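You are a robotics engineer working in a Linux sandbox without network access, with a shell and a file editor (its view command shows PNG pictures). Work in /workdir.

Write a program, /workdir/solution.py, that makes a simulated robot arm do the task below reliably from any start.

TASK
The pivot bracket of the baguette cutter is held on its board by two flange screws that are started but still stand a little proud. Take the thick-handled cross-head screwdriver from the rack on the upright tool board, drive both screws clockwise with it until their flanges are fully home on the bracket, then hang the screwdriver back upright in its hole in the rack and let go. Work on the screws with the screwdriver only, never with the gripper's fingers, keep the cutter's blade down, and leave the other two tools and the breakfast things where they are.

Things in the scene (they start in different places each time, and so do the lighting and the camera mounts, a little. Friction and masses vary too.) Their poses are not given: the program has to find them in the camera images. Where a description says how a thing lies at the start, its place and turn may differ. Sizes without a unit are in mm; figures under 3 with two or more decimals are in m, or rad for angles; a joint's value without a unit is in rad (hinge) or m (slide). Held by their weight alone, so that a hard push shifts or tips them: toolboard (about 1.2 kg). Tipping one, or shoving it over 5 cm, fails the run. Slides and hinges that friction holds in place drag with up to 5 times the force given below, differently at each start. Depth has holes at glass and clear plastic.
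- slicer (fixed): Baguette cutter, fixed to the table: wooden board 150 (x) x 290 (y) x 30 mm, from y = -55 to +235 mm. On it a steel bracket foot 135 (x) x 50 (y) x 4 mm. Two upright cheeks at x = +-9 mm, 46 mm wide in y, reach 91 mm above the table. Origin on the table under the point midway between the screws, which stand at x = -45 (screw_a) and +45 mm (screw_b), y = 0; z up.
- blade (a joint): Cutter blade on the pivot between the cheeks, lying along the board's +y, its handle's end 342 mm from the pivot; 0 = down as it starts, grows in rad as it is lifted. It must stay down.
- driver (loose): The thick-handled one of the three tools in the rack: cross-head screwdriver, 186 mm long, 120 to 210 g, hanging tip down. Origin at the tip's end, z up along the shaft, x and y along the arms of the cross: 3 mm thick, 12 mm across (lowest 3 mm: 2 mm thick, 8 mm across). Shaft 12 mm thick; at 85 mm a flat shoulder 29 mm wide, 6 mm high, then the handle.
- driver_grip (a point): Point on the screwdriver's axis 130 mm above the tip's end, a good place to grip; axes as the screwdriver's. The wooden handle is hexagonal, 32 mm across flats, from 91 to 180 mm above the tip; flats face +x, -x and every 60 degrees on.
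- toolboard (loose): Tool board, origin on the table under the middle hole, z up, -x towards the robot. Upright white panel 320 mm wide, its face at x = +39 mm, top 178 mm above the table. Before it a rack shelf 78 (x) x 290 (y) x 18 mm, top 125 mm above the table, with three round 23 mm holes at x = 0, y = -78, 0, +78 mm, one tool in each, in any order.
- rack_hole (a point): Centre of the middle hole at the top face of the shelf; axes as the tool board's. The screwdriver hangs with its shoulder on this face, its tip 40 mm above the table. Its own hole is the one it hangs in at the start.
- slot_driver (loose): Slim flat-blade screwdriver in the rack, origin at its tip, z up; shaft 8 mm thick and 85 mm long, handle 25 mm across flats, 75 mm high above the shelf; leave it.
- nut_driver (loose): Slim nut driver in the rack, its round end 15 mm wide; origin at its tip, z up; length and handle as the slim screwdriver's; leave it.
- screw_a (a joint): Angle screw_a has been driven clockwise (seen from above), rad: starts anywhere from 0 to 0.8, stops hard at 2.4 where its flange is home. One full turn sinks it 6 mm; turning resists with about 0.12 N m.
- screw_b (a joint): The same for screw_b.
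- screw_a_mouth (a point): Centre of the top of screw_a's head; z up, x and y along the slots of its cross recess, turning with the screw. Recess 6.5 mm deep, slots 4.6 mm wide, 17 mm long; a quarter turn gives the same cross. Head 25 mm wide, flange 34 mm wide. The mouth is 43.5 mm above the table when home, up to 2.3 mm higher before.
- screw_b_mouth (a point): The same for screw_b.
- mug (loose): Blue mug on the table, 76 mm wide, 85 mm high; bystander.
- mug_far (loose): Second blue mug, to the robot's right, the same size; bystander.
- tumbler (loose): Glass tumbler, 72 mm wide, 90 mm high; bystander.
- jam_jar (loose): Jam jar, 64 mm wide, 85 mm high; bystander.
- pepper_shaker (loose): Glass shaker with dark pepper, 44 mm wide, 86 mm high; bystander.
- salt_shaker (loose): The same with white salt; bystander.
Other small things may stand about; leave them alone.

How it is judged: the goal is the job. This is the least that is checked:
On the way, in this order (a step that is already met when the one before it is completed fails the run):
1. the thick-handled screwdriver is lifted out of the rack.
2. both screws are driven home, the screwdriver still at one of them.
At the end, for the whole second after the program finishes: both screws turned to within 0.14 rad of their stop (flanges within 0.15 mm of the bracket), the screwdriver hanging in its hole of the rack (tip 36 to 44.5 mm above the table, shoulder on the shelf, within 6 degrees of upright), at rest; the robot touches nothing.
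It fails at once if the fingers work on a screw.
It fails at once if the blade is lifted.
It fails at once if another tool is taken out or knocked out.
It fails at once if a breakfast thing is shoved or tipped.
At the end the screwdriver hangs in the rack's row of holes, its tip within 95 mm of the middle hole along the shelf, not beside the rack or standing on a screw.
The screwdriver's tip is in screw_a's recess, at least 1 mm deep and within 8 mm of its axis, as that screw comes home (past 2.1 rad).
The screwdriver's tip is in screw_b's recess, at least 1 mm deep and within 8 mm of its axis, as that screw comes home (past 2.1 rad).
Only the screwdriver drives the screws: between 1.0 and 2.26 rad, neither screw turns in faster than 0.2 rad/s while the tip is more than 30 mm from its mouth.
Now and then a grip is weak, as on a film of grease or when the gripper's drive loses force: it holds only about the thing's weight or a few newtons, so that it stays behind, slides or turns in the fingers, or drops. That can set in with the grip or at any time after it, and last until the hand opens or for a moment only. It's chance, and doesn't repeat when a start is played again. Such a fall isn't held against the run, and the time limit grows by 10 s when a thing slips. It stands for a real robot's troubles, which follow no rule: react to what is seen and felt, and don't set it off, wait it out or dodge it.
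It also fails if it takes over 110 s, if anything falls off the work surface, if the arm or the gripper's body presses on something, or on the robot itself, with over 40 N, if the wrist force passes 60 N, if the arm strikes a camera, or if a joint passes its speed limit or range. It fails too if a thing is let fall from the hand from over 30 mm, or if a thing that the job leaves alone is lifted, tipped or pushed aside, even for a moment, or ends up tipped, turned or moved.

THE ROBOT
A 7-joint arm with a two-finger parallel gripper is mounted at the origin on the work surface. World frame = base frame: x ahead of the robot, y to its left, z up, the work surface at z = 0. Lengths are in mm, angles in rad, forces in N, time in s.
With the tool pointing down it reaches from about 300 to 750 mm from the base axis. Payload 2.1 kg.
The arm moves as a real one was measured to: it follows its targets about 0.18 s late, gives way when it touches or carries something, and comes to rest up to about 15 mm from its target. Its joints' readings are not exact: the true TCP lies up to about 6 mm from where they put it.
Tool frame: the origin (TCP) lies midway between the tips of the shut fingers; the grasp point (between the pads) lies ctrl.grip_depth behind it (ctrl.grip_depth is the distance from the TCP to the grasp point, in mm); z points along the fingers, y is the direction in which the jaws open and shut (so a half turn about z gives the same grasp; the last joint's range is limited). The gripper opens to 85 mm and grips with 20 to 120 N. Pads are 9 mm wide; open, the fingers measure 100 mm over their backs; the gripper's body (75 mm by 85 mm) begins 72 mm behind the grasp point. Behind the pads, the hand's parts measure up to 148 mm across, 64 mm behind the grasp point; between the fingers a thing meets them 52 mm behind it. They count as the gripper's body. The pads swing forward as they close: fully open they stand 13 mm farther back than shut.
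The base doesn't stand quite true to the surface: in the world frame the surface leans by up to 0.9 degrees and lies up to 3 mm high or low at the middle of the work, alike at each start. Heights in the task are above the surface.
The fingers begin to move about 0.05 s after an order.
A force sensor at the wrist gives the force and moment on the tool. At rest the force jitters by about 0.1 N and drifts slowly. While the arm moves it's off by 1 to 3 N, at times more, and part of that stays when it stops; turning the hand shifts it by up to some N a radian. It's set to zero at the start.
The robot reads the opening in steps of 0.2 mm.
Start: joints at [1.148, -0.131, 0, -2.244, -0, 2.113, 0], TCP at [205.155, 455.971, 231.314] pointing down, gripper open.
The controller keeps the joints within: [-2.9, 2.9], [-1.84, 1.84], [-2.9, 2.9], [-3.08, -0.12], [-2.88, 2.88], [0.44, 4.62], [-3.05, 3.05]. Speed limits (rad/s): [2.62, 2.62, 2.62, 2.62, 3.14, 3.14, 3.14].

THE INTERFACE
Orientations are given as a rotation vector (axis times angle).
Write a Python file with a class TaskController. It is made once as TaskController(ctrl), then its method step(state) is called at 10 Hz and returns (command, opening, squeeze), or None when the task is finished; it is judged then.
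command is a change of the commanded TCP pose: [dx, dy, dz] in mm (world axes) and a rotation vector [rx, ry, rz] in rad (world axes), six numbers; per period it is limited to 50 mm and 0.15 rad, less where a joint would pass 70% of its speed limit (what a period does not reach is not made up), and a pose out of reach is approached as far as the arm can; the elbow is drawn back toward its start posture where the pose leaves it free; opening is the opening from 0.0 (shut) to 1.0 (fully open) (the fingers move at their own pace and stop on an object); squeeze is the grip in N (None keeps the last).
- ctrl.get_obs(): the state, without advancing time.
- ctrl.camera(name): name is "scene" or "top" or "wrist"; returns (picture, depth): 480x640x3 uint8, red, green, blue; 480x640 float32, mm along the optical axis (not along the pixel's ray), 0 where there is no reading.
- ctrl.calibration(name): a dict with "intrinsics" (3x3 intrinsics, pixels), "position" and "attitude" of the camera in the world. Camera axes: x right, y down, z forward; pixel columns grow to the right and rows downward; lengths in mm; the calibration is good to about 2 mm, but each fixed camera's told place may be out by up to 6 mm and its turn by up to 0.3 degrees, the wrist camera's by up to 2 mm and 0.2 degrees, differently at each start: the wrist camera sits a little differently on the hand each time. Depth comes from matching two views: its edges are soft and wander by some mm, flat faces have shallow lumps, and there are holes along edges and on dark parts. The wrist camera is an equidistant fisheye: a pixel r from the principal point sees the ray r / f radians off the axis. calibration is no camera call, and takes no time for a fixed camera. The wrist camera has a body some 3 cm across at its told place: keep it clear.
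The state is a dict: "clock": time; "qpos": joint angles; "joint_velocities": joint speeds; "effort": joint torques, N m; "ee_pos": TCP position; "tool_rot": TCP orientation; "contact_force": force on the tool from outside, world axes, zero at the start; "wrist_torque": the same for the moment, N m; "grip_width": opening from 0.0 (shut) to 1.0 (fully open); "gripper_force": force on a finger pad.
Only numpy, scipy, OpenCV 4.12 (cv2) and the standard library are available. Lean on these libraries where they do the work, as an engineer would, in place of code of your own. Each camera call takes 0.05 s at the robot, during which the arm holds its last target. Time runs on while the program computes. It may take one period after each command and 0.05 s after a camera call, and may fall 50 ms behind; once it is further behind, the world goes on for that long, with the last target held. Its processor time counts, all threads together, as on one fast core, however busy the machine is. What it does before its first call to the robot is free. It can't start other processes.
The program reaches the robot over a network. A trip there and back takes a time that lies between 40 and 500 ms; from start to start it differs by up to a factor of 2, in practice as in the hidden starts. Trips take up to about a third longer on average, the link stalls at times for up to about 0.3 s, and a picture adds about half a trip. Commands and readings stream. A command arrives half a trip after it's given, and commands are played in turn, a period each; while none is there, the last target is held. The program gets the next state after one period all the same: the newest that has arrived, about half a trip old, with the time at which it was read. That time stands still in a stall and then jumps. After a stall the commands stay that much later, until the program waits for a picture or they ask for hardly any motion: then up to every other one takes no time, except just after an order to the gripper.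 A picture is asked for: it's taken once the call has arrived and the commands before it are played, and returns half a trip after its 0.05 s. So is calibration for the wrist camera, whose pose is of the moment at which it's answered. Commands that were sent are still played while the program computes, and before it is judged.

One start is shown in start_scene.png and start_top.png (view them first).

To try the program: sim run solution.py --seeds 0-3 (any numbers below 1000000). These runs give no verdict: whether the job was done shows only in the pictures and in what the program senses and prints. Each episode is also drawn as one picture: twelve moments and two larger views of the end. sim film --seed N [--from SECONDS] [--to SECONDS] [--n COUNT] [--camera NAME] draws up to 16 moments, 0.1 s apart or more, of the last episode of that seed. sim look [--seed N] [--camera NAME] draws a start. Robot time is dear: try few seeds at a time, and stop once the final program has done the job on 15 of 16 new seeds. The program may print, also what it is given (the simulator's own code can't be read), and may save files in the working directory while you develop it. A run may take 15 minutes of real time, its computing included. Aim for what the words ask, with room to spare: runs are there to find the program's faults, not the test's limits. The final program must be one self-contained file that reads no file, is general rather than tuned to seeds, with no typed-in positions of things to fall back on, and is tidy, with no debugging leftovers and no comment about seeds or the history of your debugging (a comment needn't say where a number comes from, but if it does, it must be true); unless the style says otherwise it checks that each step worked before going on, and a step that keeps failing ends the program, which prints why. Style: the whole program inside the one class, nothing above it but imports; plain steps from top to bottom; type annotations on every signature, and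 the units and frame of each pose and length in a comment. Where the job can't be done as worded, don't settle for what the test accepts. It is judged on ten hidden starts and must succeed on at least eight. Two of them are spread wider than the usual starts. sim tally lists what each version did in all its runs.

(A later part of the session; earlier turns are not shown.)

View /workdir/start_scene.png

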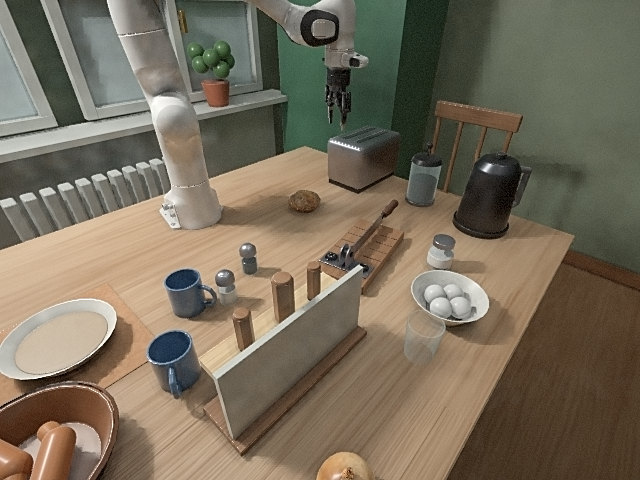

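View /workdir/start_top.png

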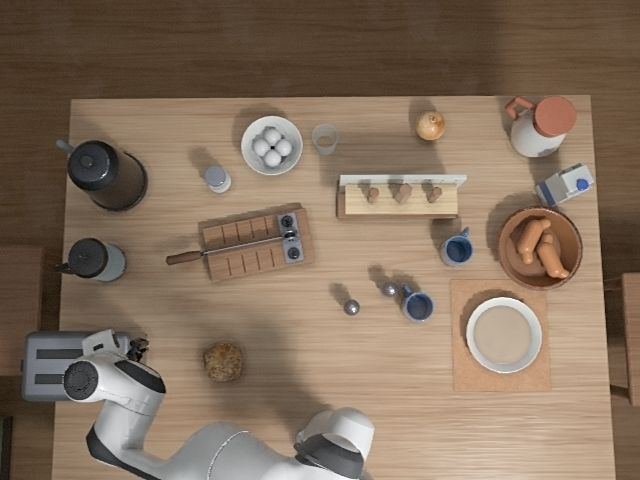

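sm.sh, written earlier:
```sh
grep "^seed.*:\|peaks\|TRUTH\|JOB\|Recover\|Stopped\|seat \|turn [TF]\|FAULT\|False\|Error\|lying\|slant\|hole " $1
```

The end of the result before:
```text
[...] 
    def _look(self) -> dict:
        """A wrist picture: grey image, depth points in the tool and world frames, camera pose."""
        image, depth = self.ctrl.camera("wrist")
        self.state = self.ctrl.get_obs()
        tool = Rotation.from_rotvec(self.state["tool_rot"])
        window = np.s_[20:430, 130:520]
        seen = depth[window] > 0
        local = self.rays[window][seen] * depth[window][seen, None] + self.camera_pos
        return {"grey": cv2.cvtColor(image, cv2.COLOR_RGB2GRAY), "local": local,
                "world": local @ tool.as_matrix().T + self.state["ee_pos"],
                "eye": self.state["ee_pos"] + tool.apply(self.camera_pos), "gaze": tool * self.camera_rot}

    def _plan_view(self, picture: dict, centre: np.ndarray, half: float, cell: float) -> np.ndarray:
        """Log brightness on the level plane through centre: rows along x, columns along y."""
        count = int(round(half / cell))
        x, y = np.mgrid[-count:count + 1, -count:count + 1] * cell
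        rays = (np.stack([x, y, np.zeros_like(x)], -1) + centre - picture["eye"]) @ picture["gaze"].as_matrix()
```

```bash
cd /workdir && sim run solution.py --seeds 204-207 2>&1 | grep -v drawn | tail -60
```

```text
seed 204: ran (57.22 s, 0.35 s of it while the program computed)
  peaks (forces smoothed over 0.04 s; joint_speed as a share of its limit): {'wrist_N': 9.27, 'joint_speed': 0.5}
  printed:
    A screw is at its stop after about 2.2 rad.
    A screw is at its stop after about 2.6 rad.
    Done: both screws are home and the screwdriver hangs in its hole.
seed 205: ran (57.71 s, 0.35 s of it while the program computed)
  peaks (forces smoothed over 0.04 s; joint_speed as a share of its limit): {'wrist_N': 10.97, 'joint_speed': 0.44}
  printed:
    A screw is at its stop after about 2.2 rad.
    A screw is at its stop after about 2.3 rad.
    Done: both screws are home and the screwdriver hangs in its hole.
seed 206: ran (72.17 s, 0.35 s of it while the program computed)
  peaks (forces smoothed over 0.04 s; joint_speed as a share of its limit): {'wrist_N': 12.04, 'joint_speed': 0.42}
  printed:
    Recovering: the screwdriver has moved in the fingers.
    A screw is at its stop after about 2.8 rad.
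    A screw is at its stop after about 2.2 rad.
    Done: both screws are home and the screwdriver hangs in its hole.
seed 207: ran (56.15 s, 0.36 s of it while the program computed)
  peaks (forces smoothed over 0.04 s; joint_speed as a share of its limit): {'wrist_N': 11.78, 'joint_speed': 0.5}
  printed:
    A screw is at its stop after about 2.5 rad.
    A screw is at its stop after about 2.3 rad.
    Done: both screws are home and the screwdriver hangs in its hole.
4 run
```

```bash
cd /workdir && ls -t pics | head -5; sim film --seed 206 --from 10 --to 36 --n 16
```

```text
film_40_207.png
film_40_206.png
film_40_205.png
film_40_204.png
film_36_203.png
picture: /workdir/pics/part_2_206.png
```

View /workdir/pics/part_2_206.png

View /workdir/pics/film_40_206.png

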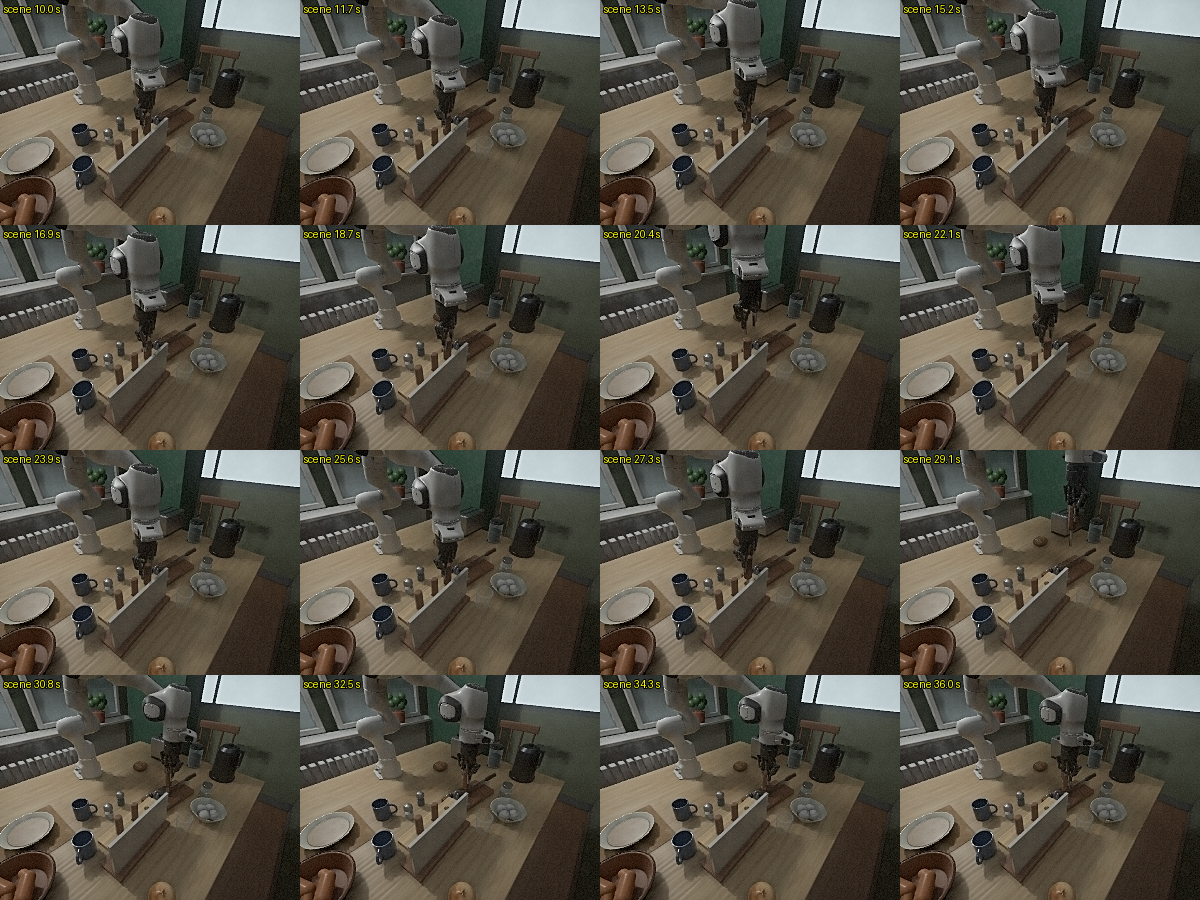

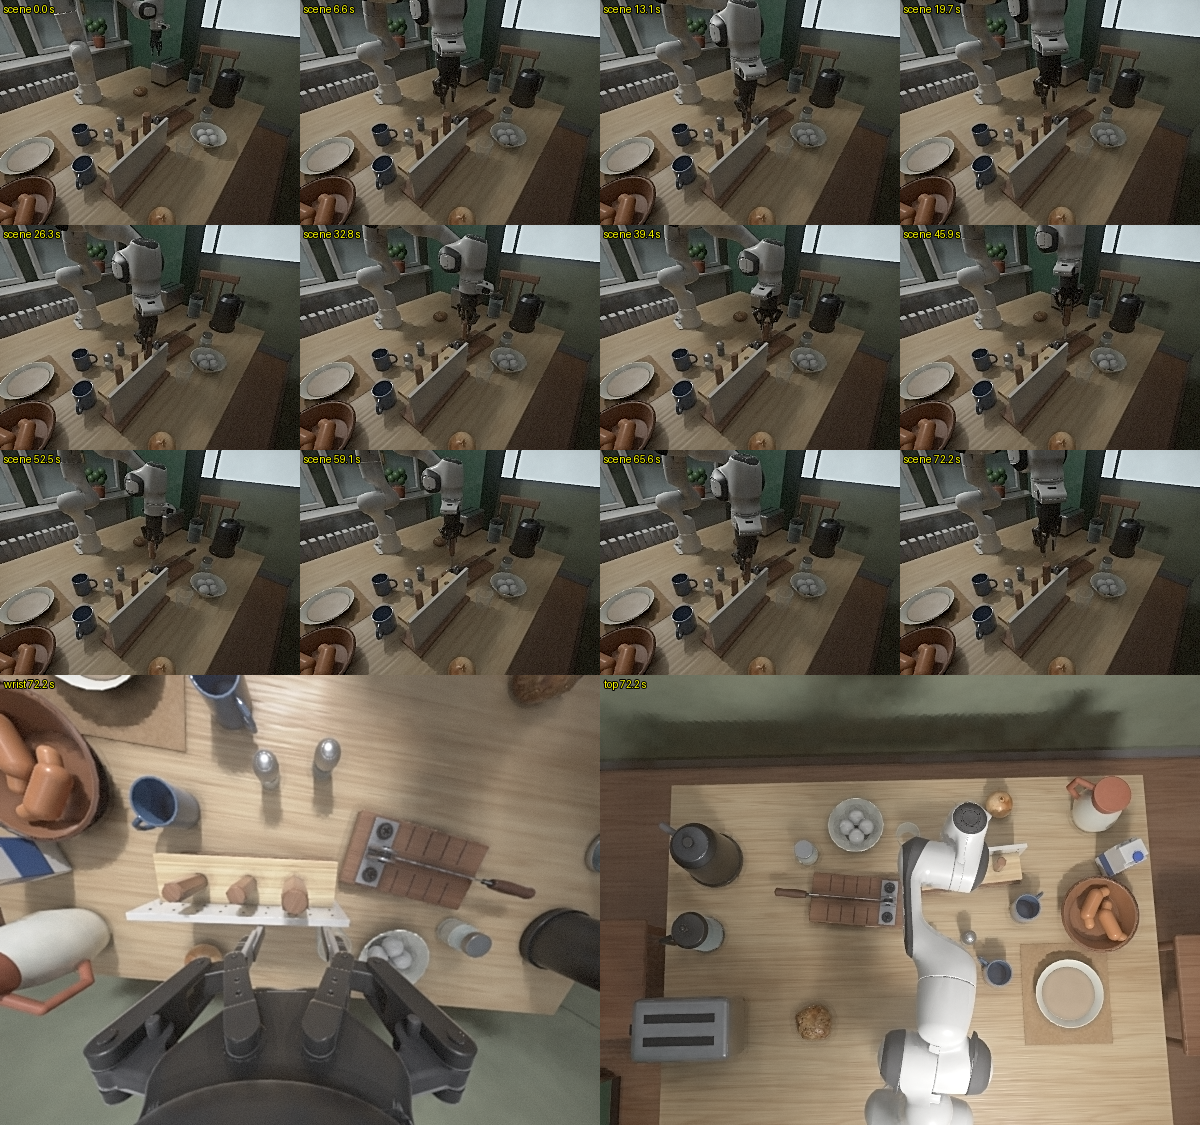

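```bash
cd /workdir && sim run solution.py --seeds 208-211 2>&1 | grep -v drawn | tail -60
```

```text
seed 208: ran (56.27 s, 0.36 s of it while the program computed)
  peaks (forces smoothed over 0.04 s; joint_speed as a share of its limit): {'wrist_N': 11.67, 'joint_speed': 0.49}
  printed:
    A screw is at its stop after about 2.2 rad.
    A screw is at its stop after about 2.1 rad.
    Done: both screws are home and the screwdriver hangs in its hole.
seed 209: ran (58.38 s, 0.34 s of it while the program computed)
  peaks (forces smoothed over 0.04 s; joint_speed as a share of its limit): {'wrist_N': 8.0, 'joint_speed': 0.54}
  printed:
    A screw is at its stop after about 2.8 rad.
    A screw is at its stop after about 2.2 rad.
    Done: both screws are home and the screwdriver hangs in its hole.
seed 210: ran (54.41 s, 0.35 s of it while the program computed)
  peaks (forces smoothed over 0.04 s; joint_speed as a share of its limit): {'wrist_N': 13.14, 'joint_speed': 0.43}
  printed:
    A screw is at its stop after about 2.0 rad.
    A screw is at its stop after about 2.3 rad.
    Done: both screws are home and the screwdriver hangs in its hole.
seed 211: ran (61.13 s, 0.35 s of it while the program computed)
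  peaks (forces smoothed over 0.04 s; joint_speed as a share of its limit): {'wrist_N': 11.42, 'joint_speed': 0.41}
  printed:
    A screw is at its stop after about 2.6 rad.
    A screw is at its stop after about 2.1 rad.
    Done: both screws are home and the screwdriver hangs in its hole.
4 run
```

```bash
cd /workdir && sim run solution.py --seeds 212-215 2>&1 | tail -60
```

```text
seed 212: ran (56.23 s, 0.34 s of it while the program computed)
  peaks (forces smoothed over 0.04 s; joint_speed as a share of its limit): {'wrist_N': 13.96, 'joint_speed': 0.46}
  printed:
    A screw is at its stop after about 2.5 rad.
    A screw is at its stop after about 2.7 rad.
    Done: both screws are home and the screwdriver hangs in its hole.
seed 213: ran (54.69 s, 0.35 s of it while the program computed)
  peaks (forces smoothed over 0.04 s; joint_speed as a share of its limit): {'wrist_N': 9.47, 'joint_speed': 0.43}
  printed:
    A screw is at its stop after about 2.3 rad.
    A screw is at its stop after about 2.6 rad.
    Done: both screws are home and the screwdriver hangs in its hole.
seed 214: ran (55.31 s, 0.34 s of it while the program computed)
  peaks (forces smoothed over 0.04 s; joint_speed as a share of its limit): {'wrist_N': 13.33, 'joint_speed': 0.41}
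  printed:
    A screw is at its stop after about 2.2 rad.
    A screw is at its stop after about 2.1 rad.
    Done: both screws are home and the screwdriver hangs in its hole.
seed 215: ran (55.17 s, 0.34 s of it while the program computed)
  peaks (forces smoothed over 0.04 s; joint_speed as a share of its limit): {'wrist_N': 13.39, 'joint_speed': 0.49}
  printed:
    A screw is at its stop after about 2.3 rad.
    A screw is at its stop after about 2.7 rad.
    Done: both screws are home and the screwdriver hangs in its hole.
seed 212 drawn, picture: /workdir/pics/film_48_212.png
seed 213 drawn, picture: /workdir/pics/film_48_213.png
seed 214 drawn, picture: /workdir/pics/film_48_214.png
seed 215 drawn, picture: /workdir/pics/film_48_215.png
4 run
```

```bash
cd /workdir && cat > mont.py <<'E'
import cv2,glob,numpy as np
W=[];D=[]
for s in range(200,216):
    im=cv2.imread(glob.glob(f'pics/film_*_{s}.png')[0])
    w=im[675+90:675+290,130:600].copy()
    cv2.putText(w,str(s),(4,16),0,0.55,(0,255,255),2); W.append(w)
    a=im[0:225,0:300].astype(np.float32); b=im[450:675,900:1200].astype(np.float32)
    d=np.abs(cv2.GaussianBlur(a,(3,3),0)-cv2.GaussianBlur(b,(3,3),0)).max(2)
    o=(b*0.6).astype(np.uint8); o[d>22]=(0,0,255)
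    o=cv2.resize(o,None,fx=1.4,fy=1.4); cv2.putText(o,str(s),(4,305),0,0.6,(0,255,255),2); D.append(o)
g=lambda L:np.vstack([np.hstack(L[i:i+4]) for i in range(0,16,4)])
cv2.imwrite('ends.png',g(W)); cv2.imwrite('diffs.png',g(D))
E
python3 mont.py; sim tally | tail -40
```

View /workdir/ends.png

View /workdir/diffs.png

```text
versions 1-5: 15 runs
version 6, dev.py: 4 runs, on seeds 6-9; peak wrist force 13 N, highest fall 0 mm, largest shift of a thing to be left alone 0 mm
version 7, dev_c.py: 1 runs, on seeds 10; peak wrist force 10 N, highest fall 0 mm, largest shift of a thing to be left alone 0 mm
version 8, dev_b.py: 1 runs, on seeds 11; peak wrist force 10 N, highest fall 0 mm, largest shift of a thing to be left alone 0 mm
version 9, dev_c.py: 1 runs, on seeds 10; peak wrist force 35 N, highest fall 6 mm, largest shift of a thing to be left alone 0 mm
version 10, dev_c.py: 1 runs, on seeds 10; peak wrist force 9 N, highest fall 0 mm, largest shift of a thing to be left alone 0 mm
version 11, dev_a.py: 1 runs, on seeds 12; peak wrist force 13 N, highest fall 208 mm, largest shift of a thing to be left alone 2 mm
version 12, dev_a.py: 1 runs, on seeds 13; peak wrist force 4 N, highest fall 732 mm, largest shift of a thing to be left alone 5 mm
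version 13, dev_e.py: 1 runs, on seeds 15; peak wrist force 13 N, highest fall 40 mm, largest shift of a thing to be left alone 0 mm
version 14, dev_d.py: 1 runs, on seeds 14; peak wrist force 11 N, highest fall 294 mm, largest shift of a thing to be left alone 118 mm
version 15, dev_n.py: 4 runs, on seeds 100-103; peak wrist force 13 N, highest fall 0 mm, largest shift of a thing to be left alone 0 mm
version 16, dev_e.py: 1 runs, on seeds 15; peak wrist force 13 N, highest fall 38 mm, largest shift of a thing to be left alone 0 mm
version 17, solution.py as it stands: 16 runs, on seeds 200-215; peak wrist force 14 N, highest fall 0 mm, largest shift of a thing to be left alone 0 mm
```

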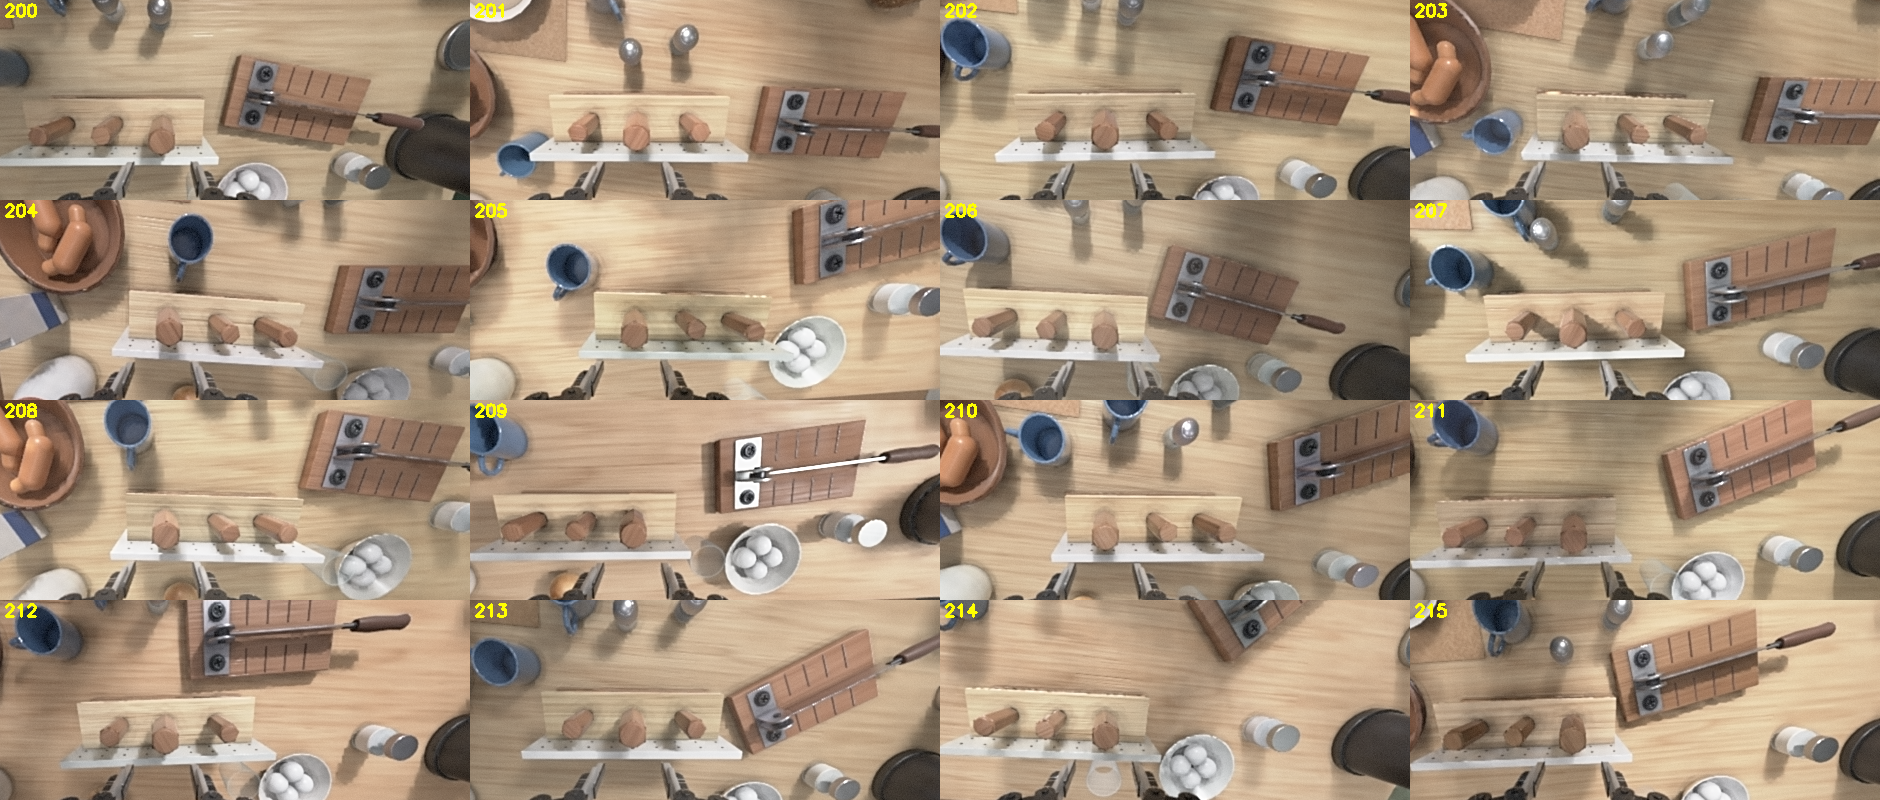

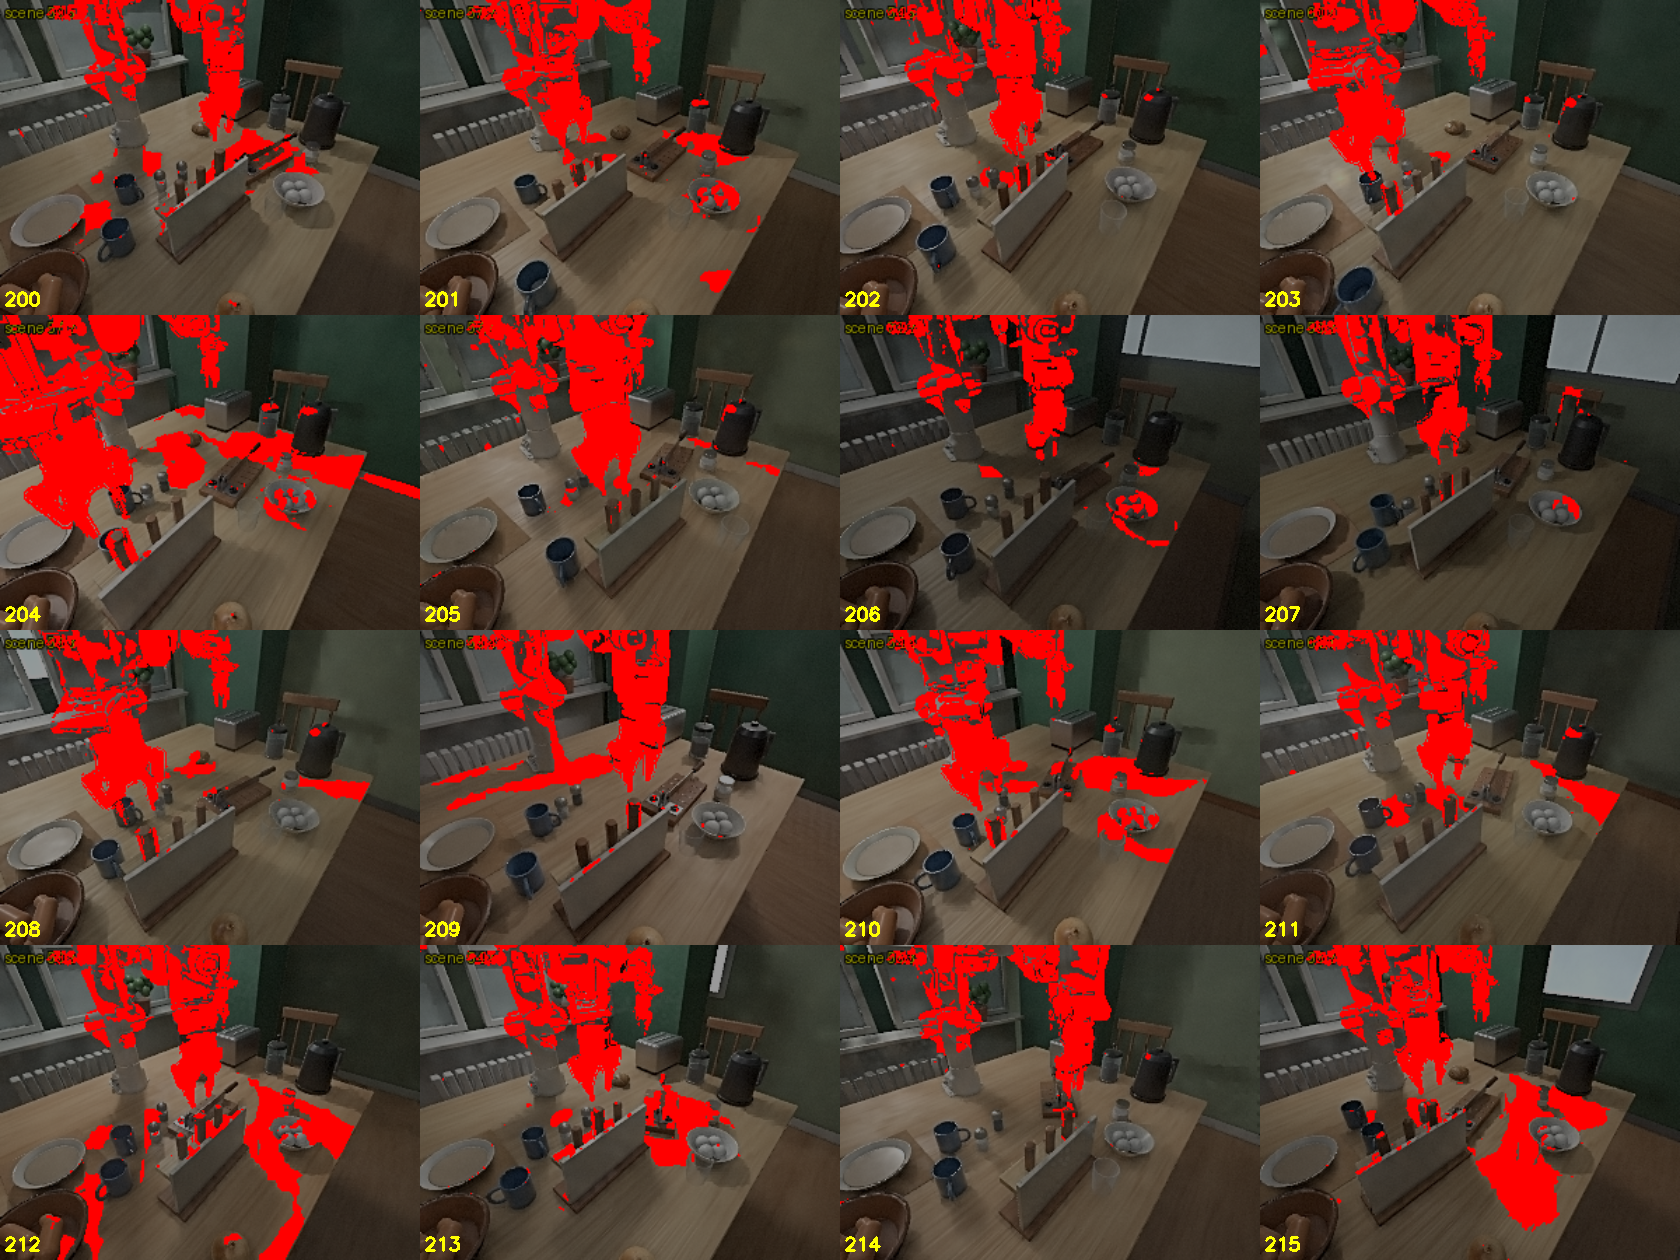

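```bash
cd /workdir && ls pics | grep -E '_1[234]\.png'; sh sm.sh out_d.txt | head -30; grep -n "FAULT *=" dev_d.py dev_a.py; sim tally --help 2>&1 | head -20
```

```text
film_23_12.png
film_26_14.png
film_27_13.png
seed 14: ran (79.45 s, 0.85 s of it while the program computed)
  peaks (forces smoothed over 0.04 s; joint_speed as a share of its limit): {'wrist_N': 11.11, 'joint_speed': 0.51}
    16.5 job/drive/seat/seat err [ 2.49 -0.16  4.78] w 29.4 gf 118 q7 -1.30
       seat True [ 0.71 -0.83 -7.32] cross -30.0
       turn True 2.84 2.75 tz med/max [0.17 0.54] at [ 0.81 -0.49 -8.27] [ -0.29   1.32 -10.05] wmax 29.4
    34.0 job/drive/seat/seat err [0.42 1.3  3.62] w 29.4 gf 118 q7 -1.75
       seat True [ 1.25 -1.18 -6.01] cross -30.0
       turn True 2.54 2.41 tz med/max [0.17 0.55] at [ 1.38 -0.47 -8.23] [-0.37  0.06 -9.74] wmax 29.4
    >>> FAULT 44.5 job/hang_up/carry/move
    Recovering: the fingers have shut on nothing.
       lying [280.47  -6.35  26.59] [ 210.68 -132.75   23.7 ] [-0.56 -0.83  0.02]
       slant 0.8 (array([286.8 , -20.07,  23.3 ]), np.float64(0.9766930749471425))
       hole True [-4.7  -1.2   0.14]
    JOB END 75.1 handle-hole [ -0.3   -5.22 101.5 ]
    TRUTH short of home, deg [True, True] [1.8, 0.3]
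seed 14 drawn, picture: /workdir/pics/film_26_14.png
dev_d.py:999:FAULT=('hang_up',1.2,40,4)
dev_a.py:999:FAULT=('approach',1.9,40,4)
usage: sim tally [-h] [program]

positional arguments:
  program

options:
  -h, --help  show this help message and exit
```

```bash
cd /workdir && sim film --seed 14 --from 44 --to 66 --n 16; sim film --seed 14 --from 44.4 --to 47.4 --n 16; sim film --seed 13 --from 13 --to 20 --n 16
```

```text
picture: /workdir/pics/part_3_14.png
picture: /workdir/pics/part_4_14.png
picture: /workdir/pics/part_5_13.png
```

View /workdir/pics/part_3_14.png

View /workdir/pics/part_4_14.png

View /workdir/pics/part_5_13.png

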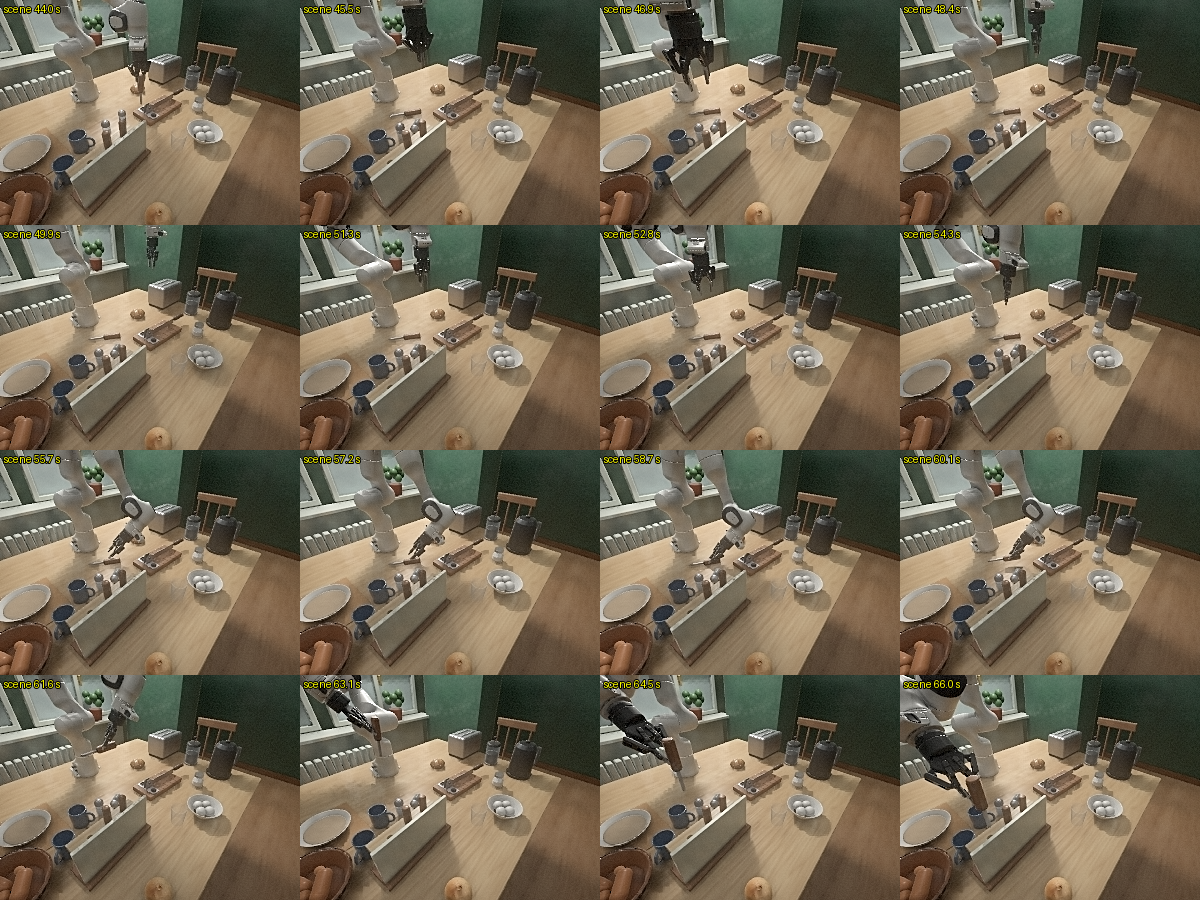

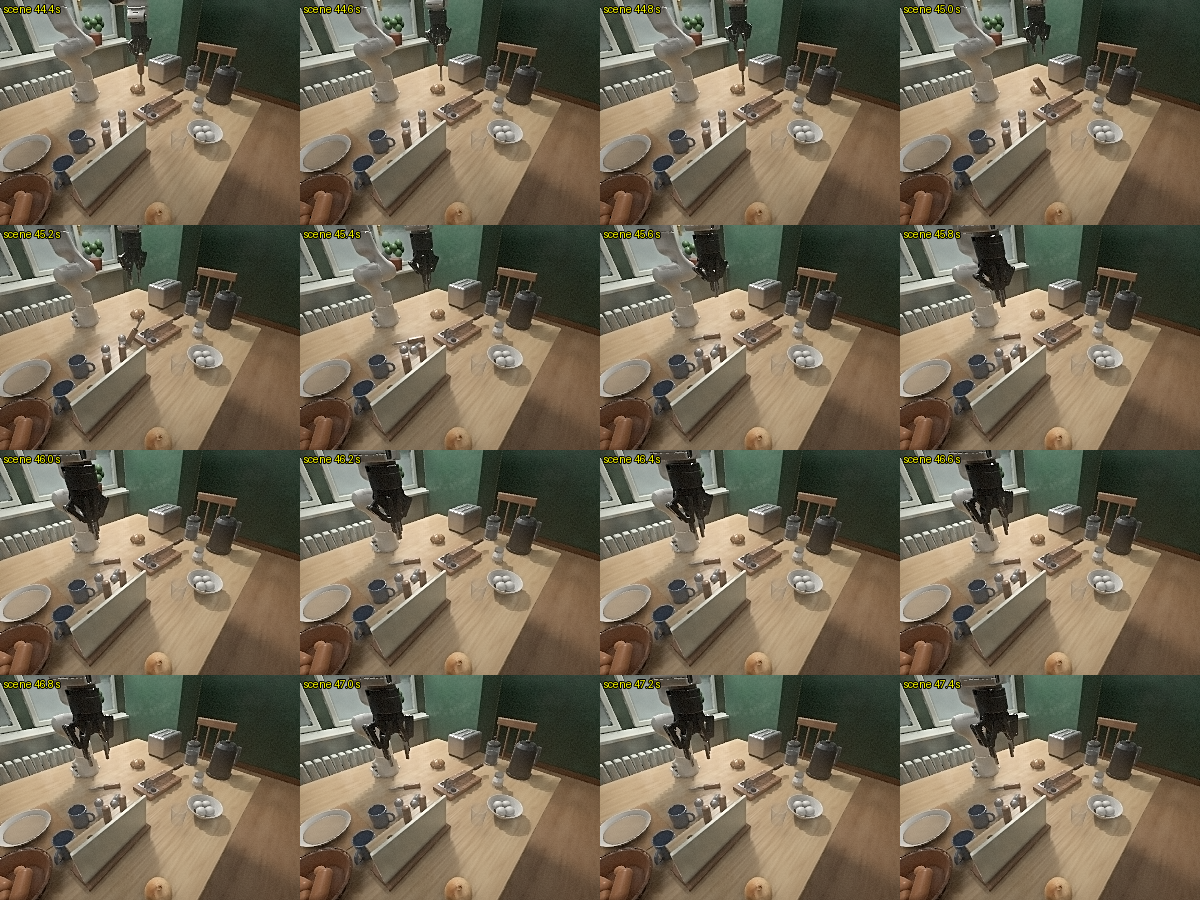

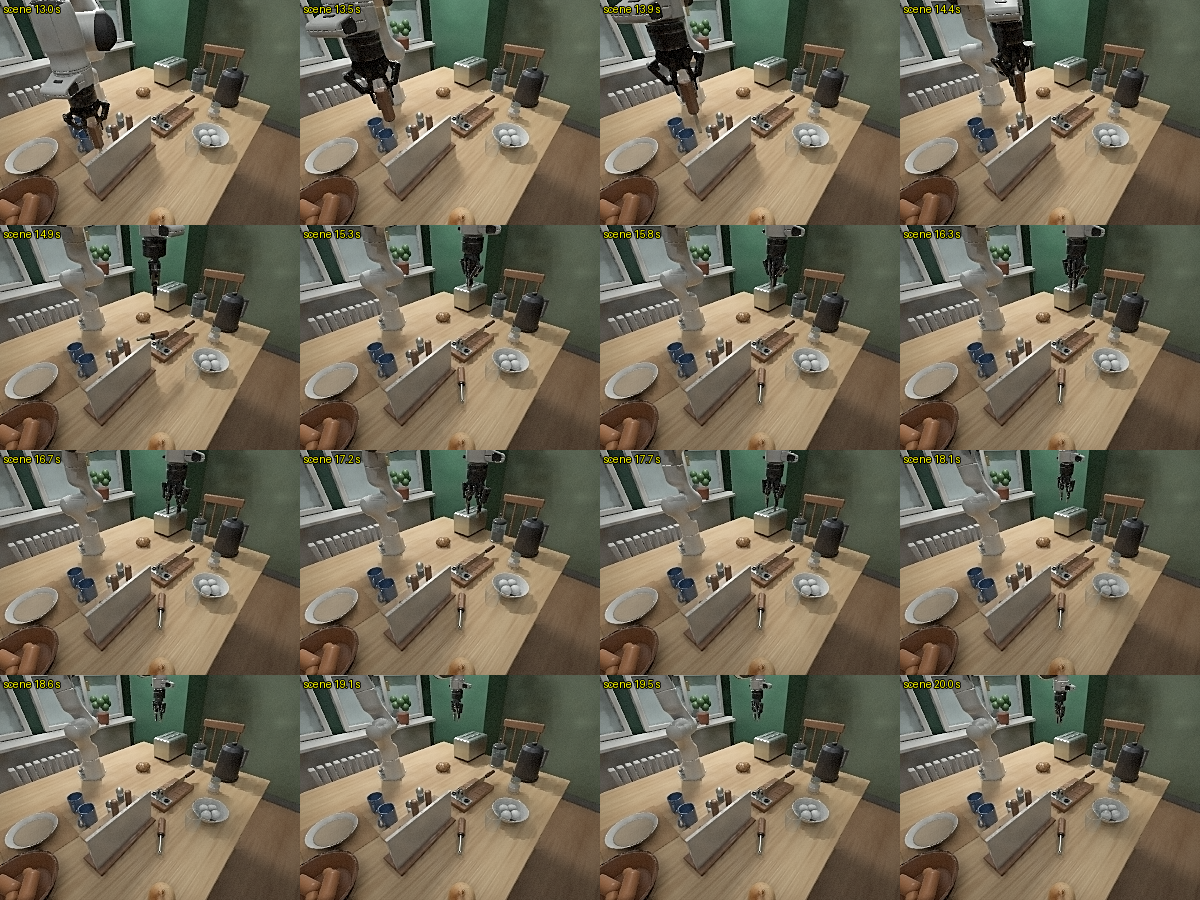

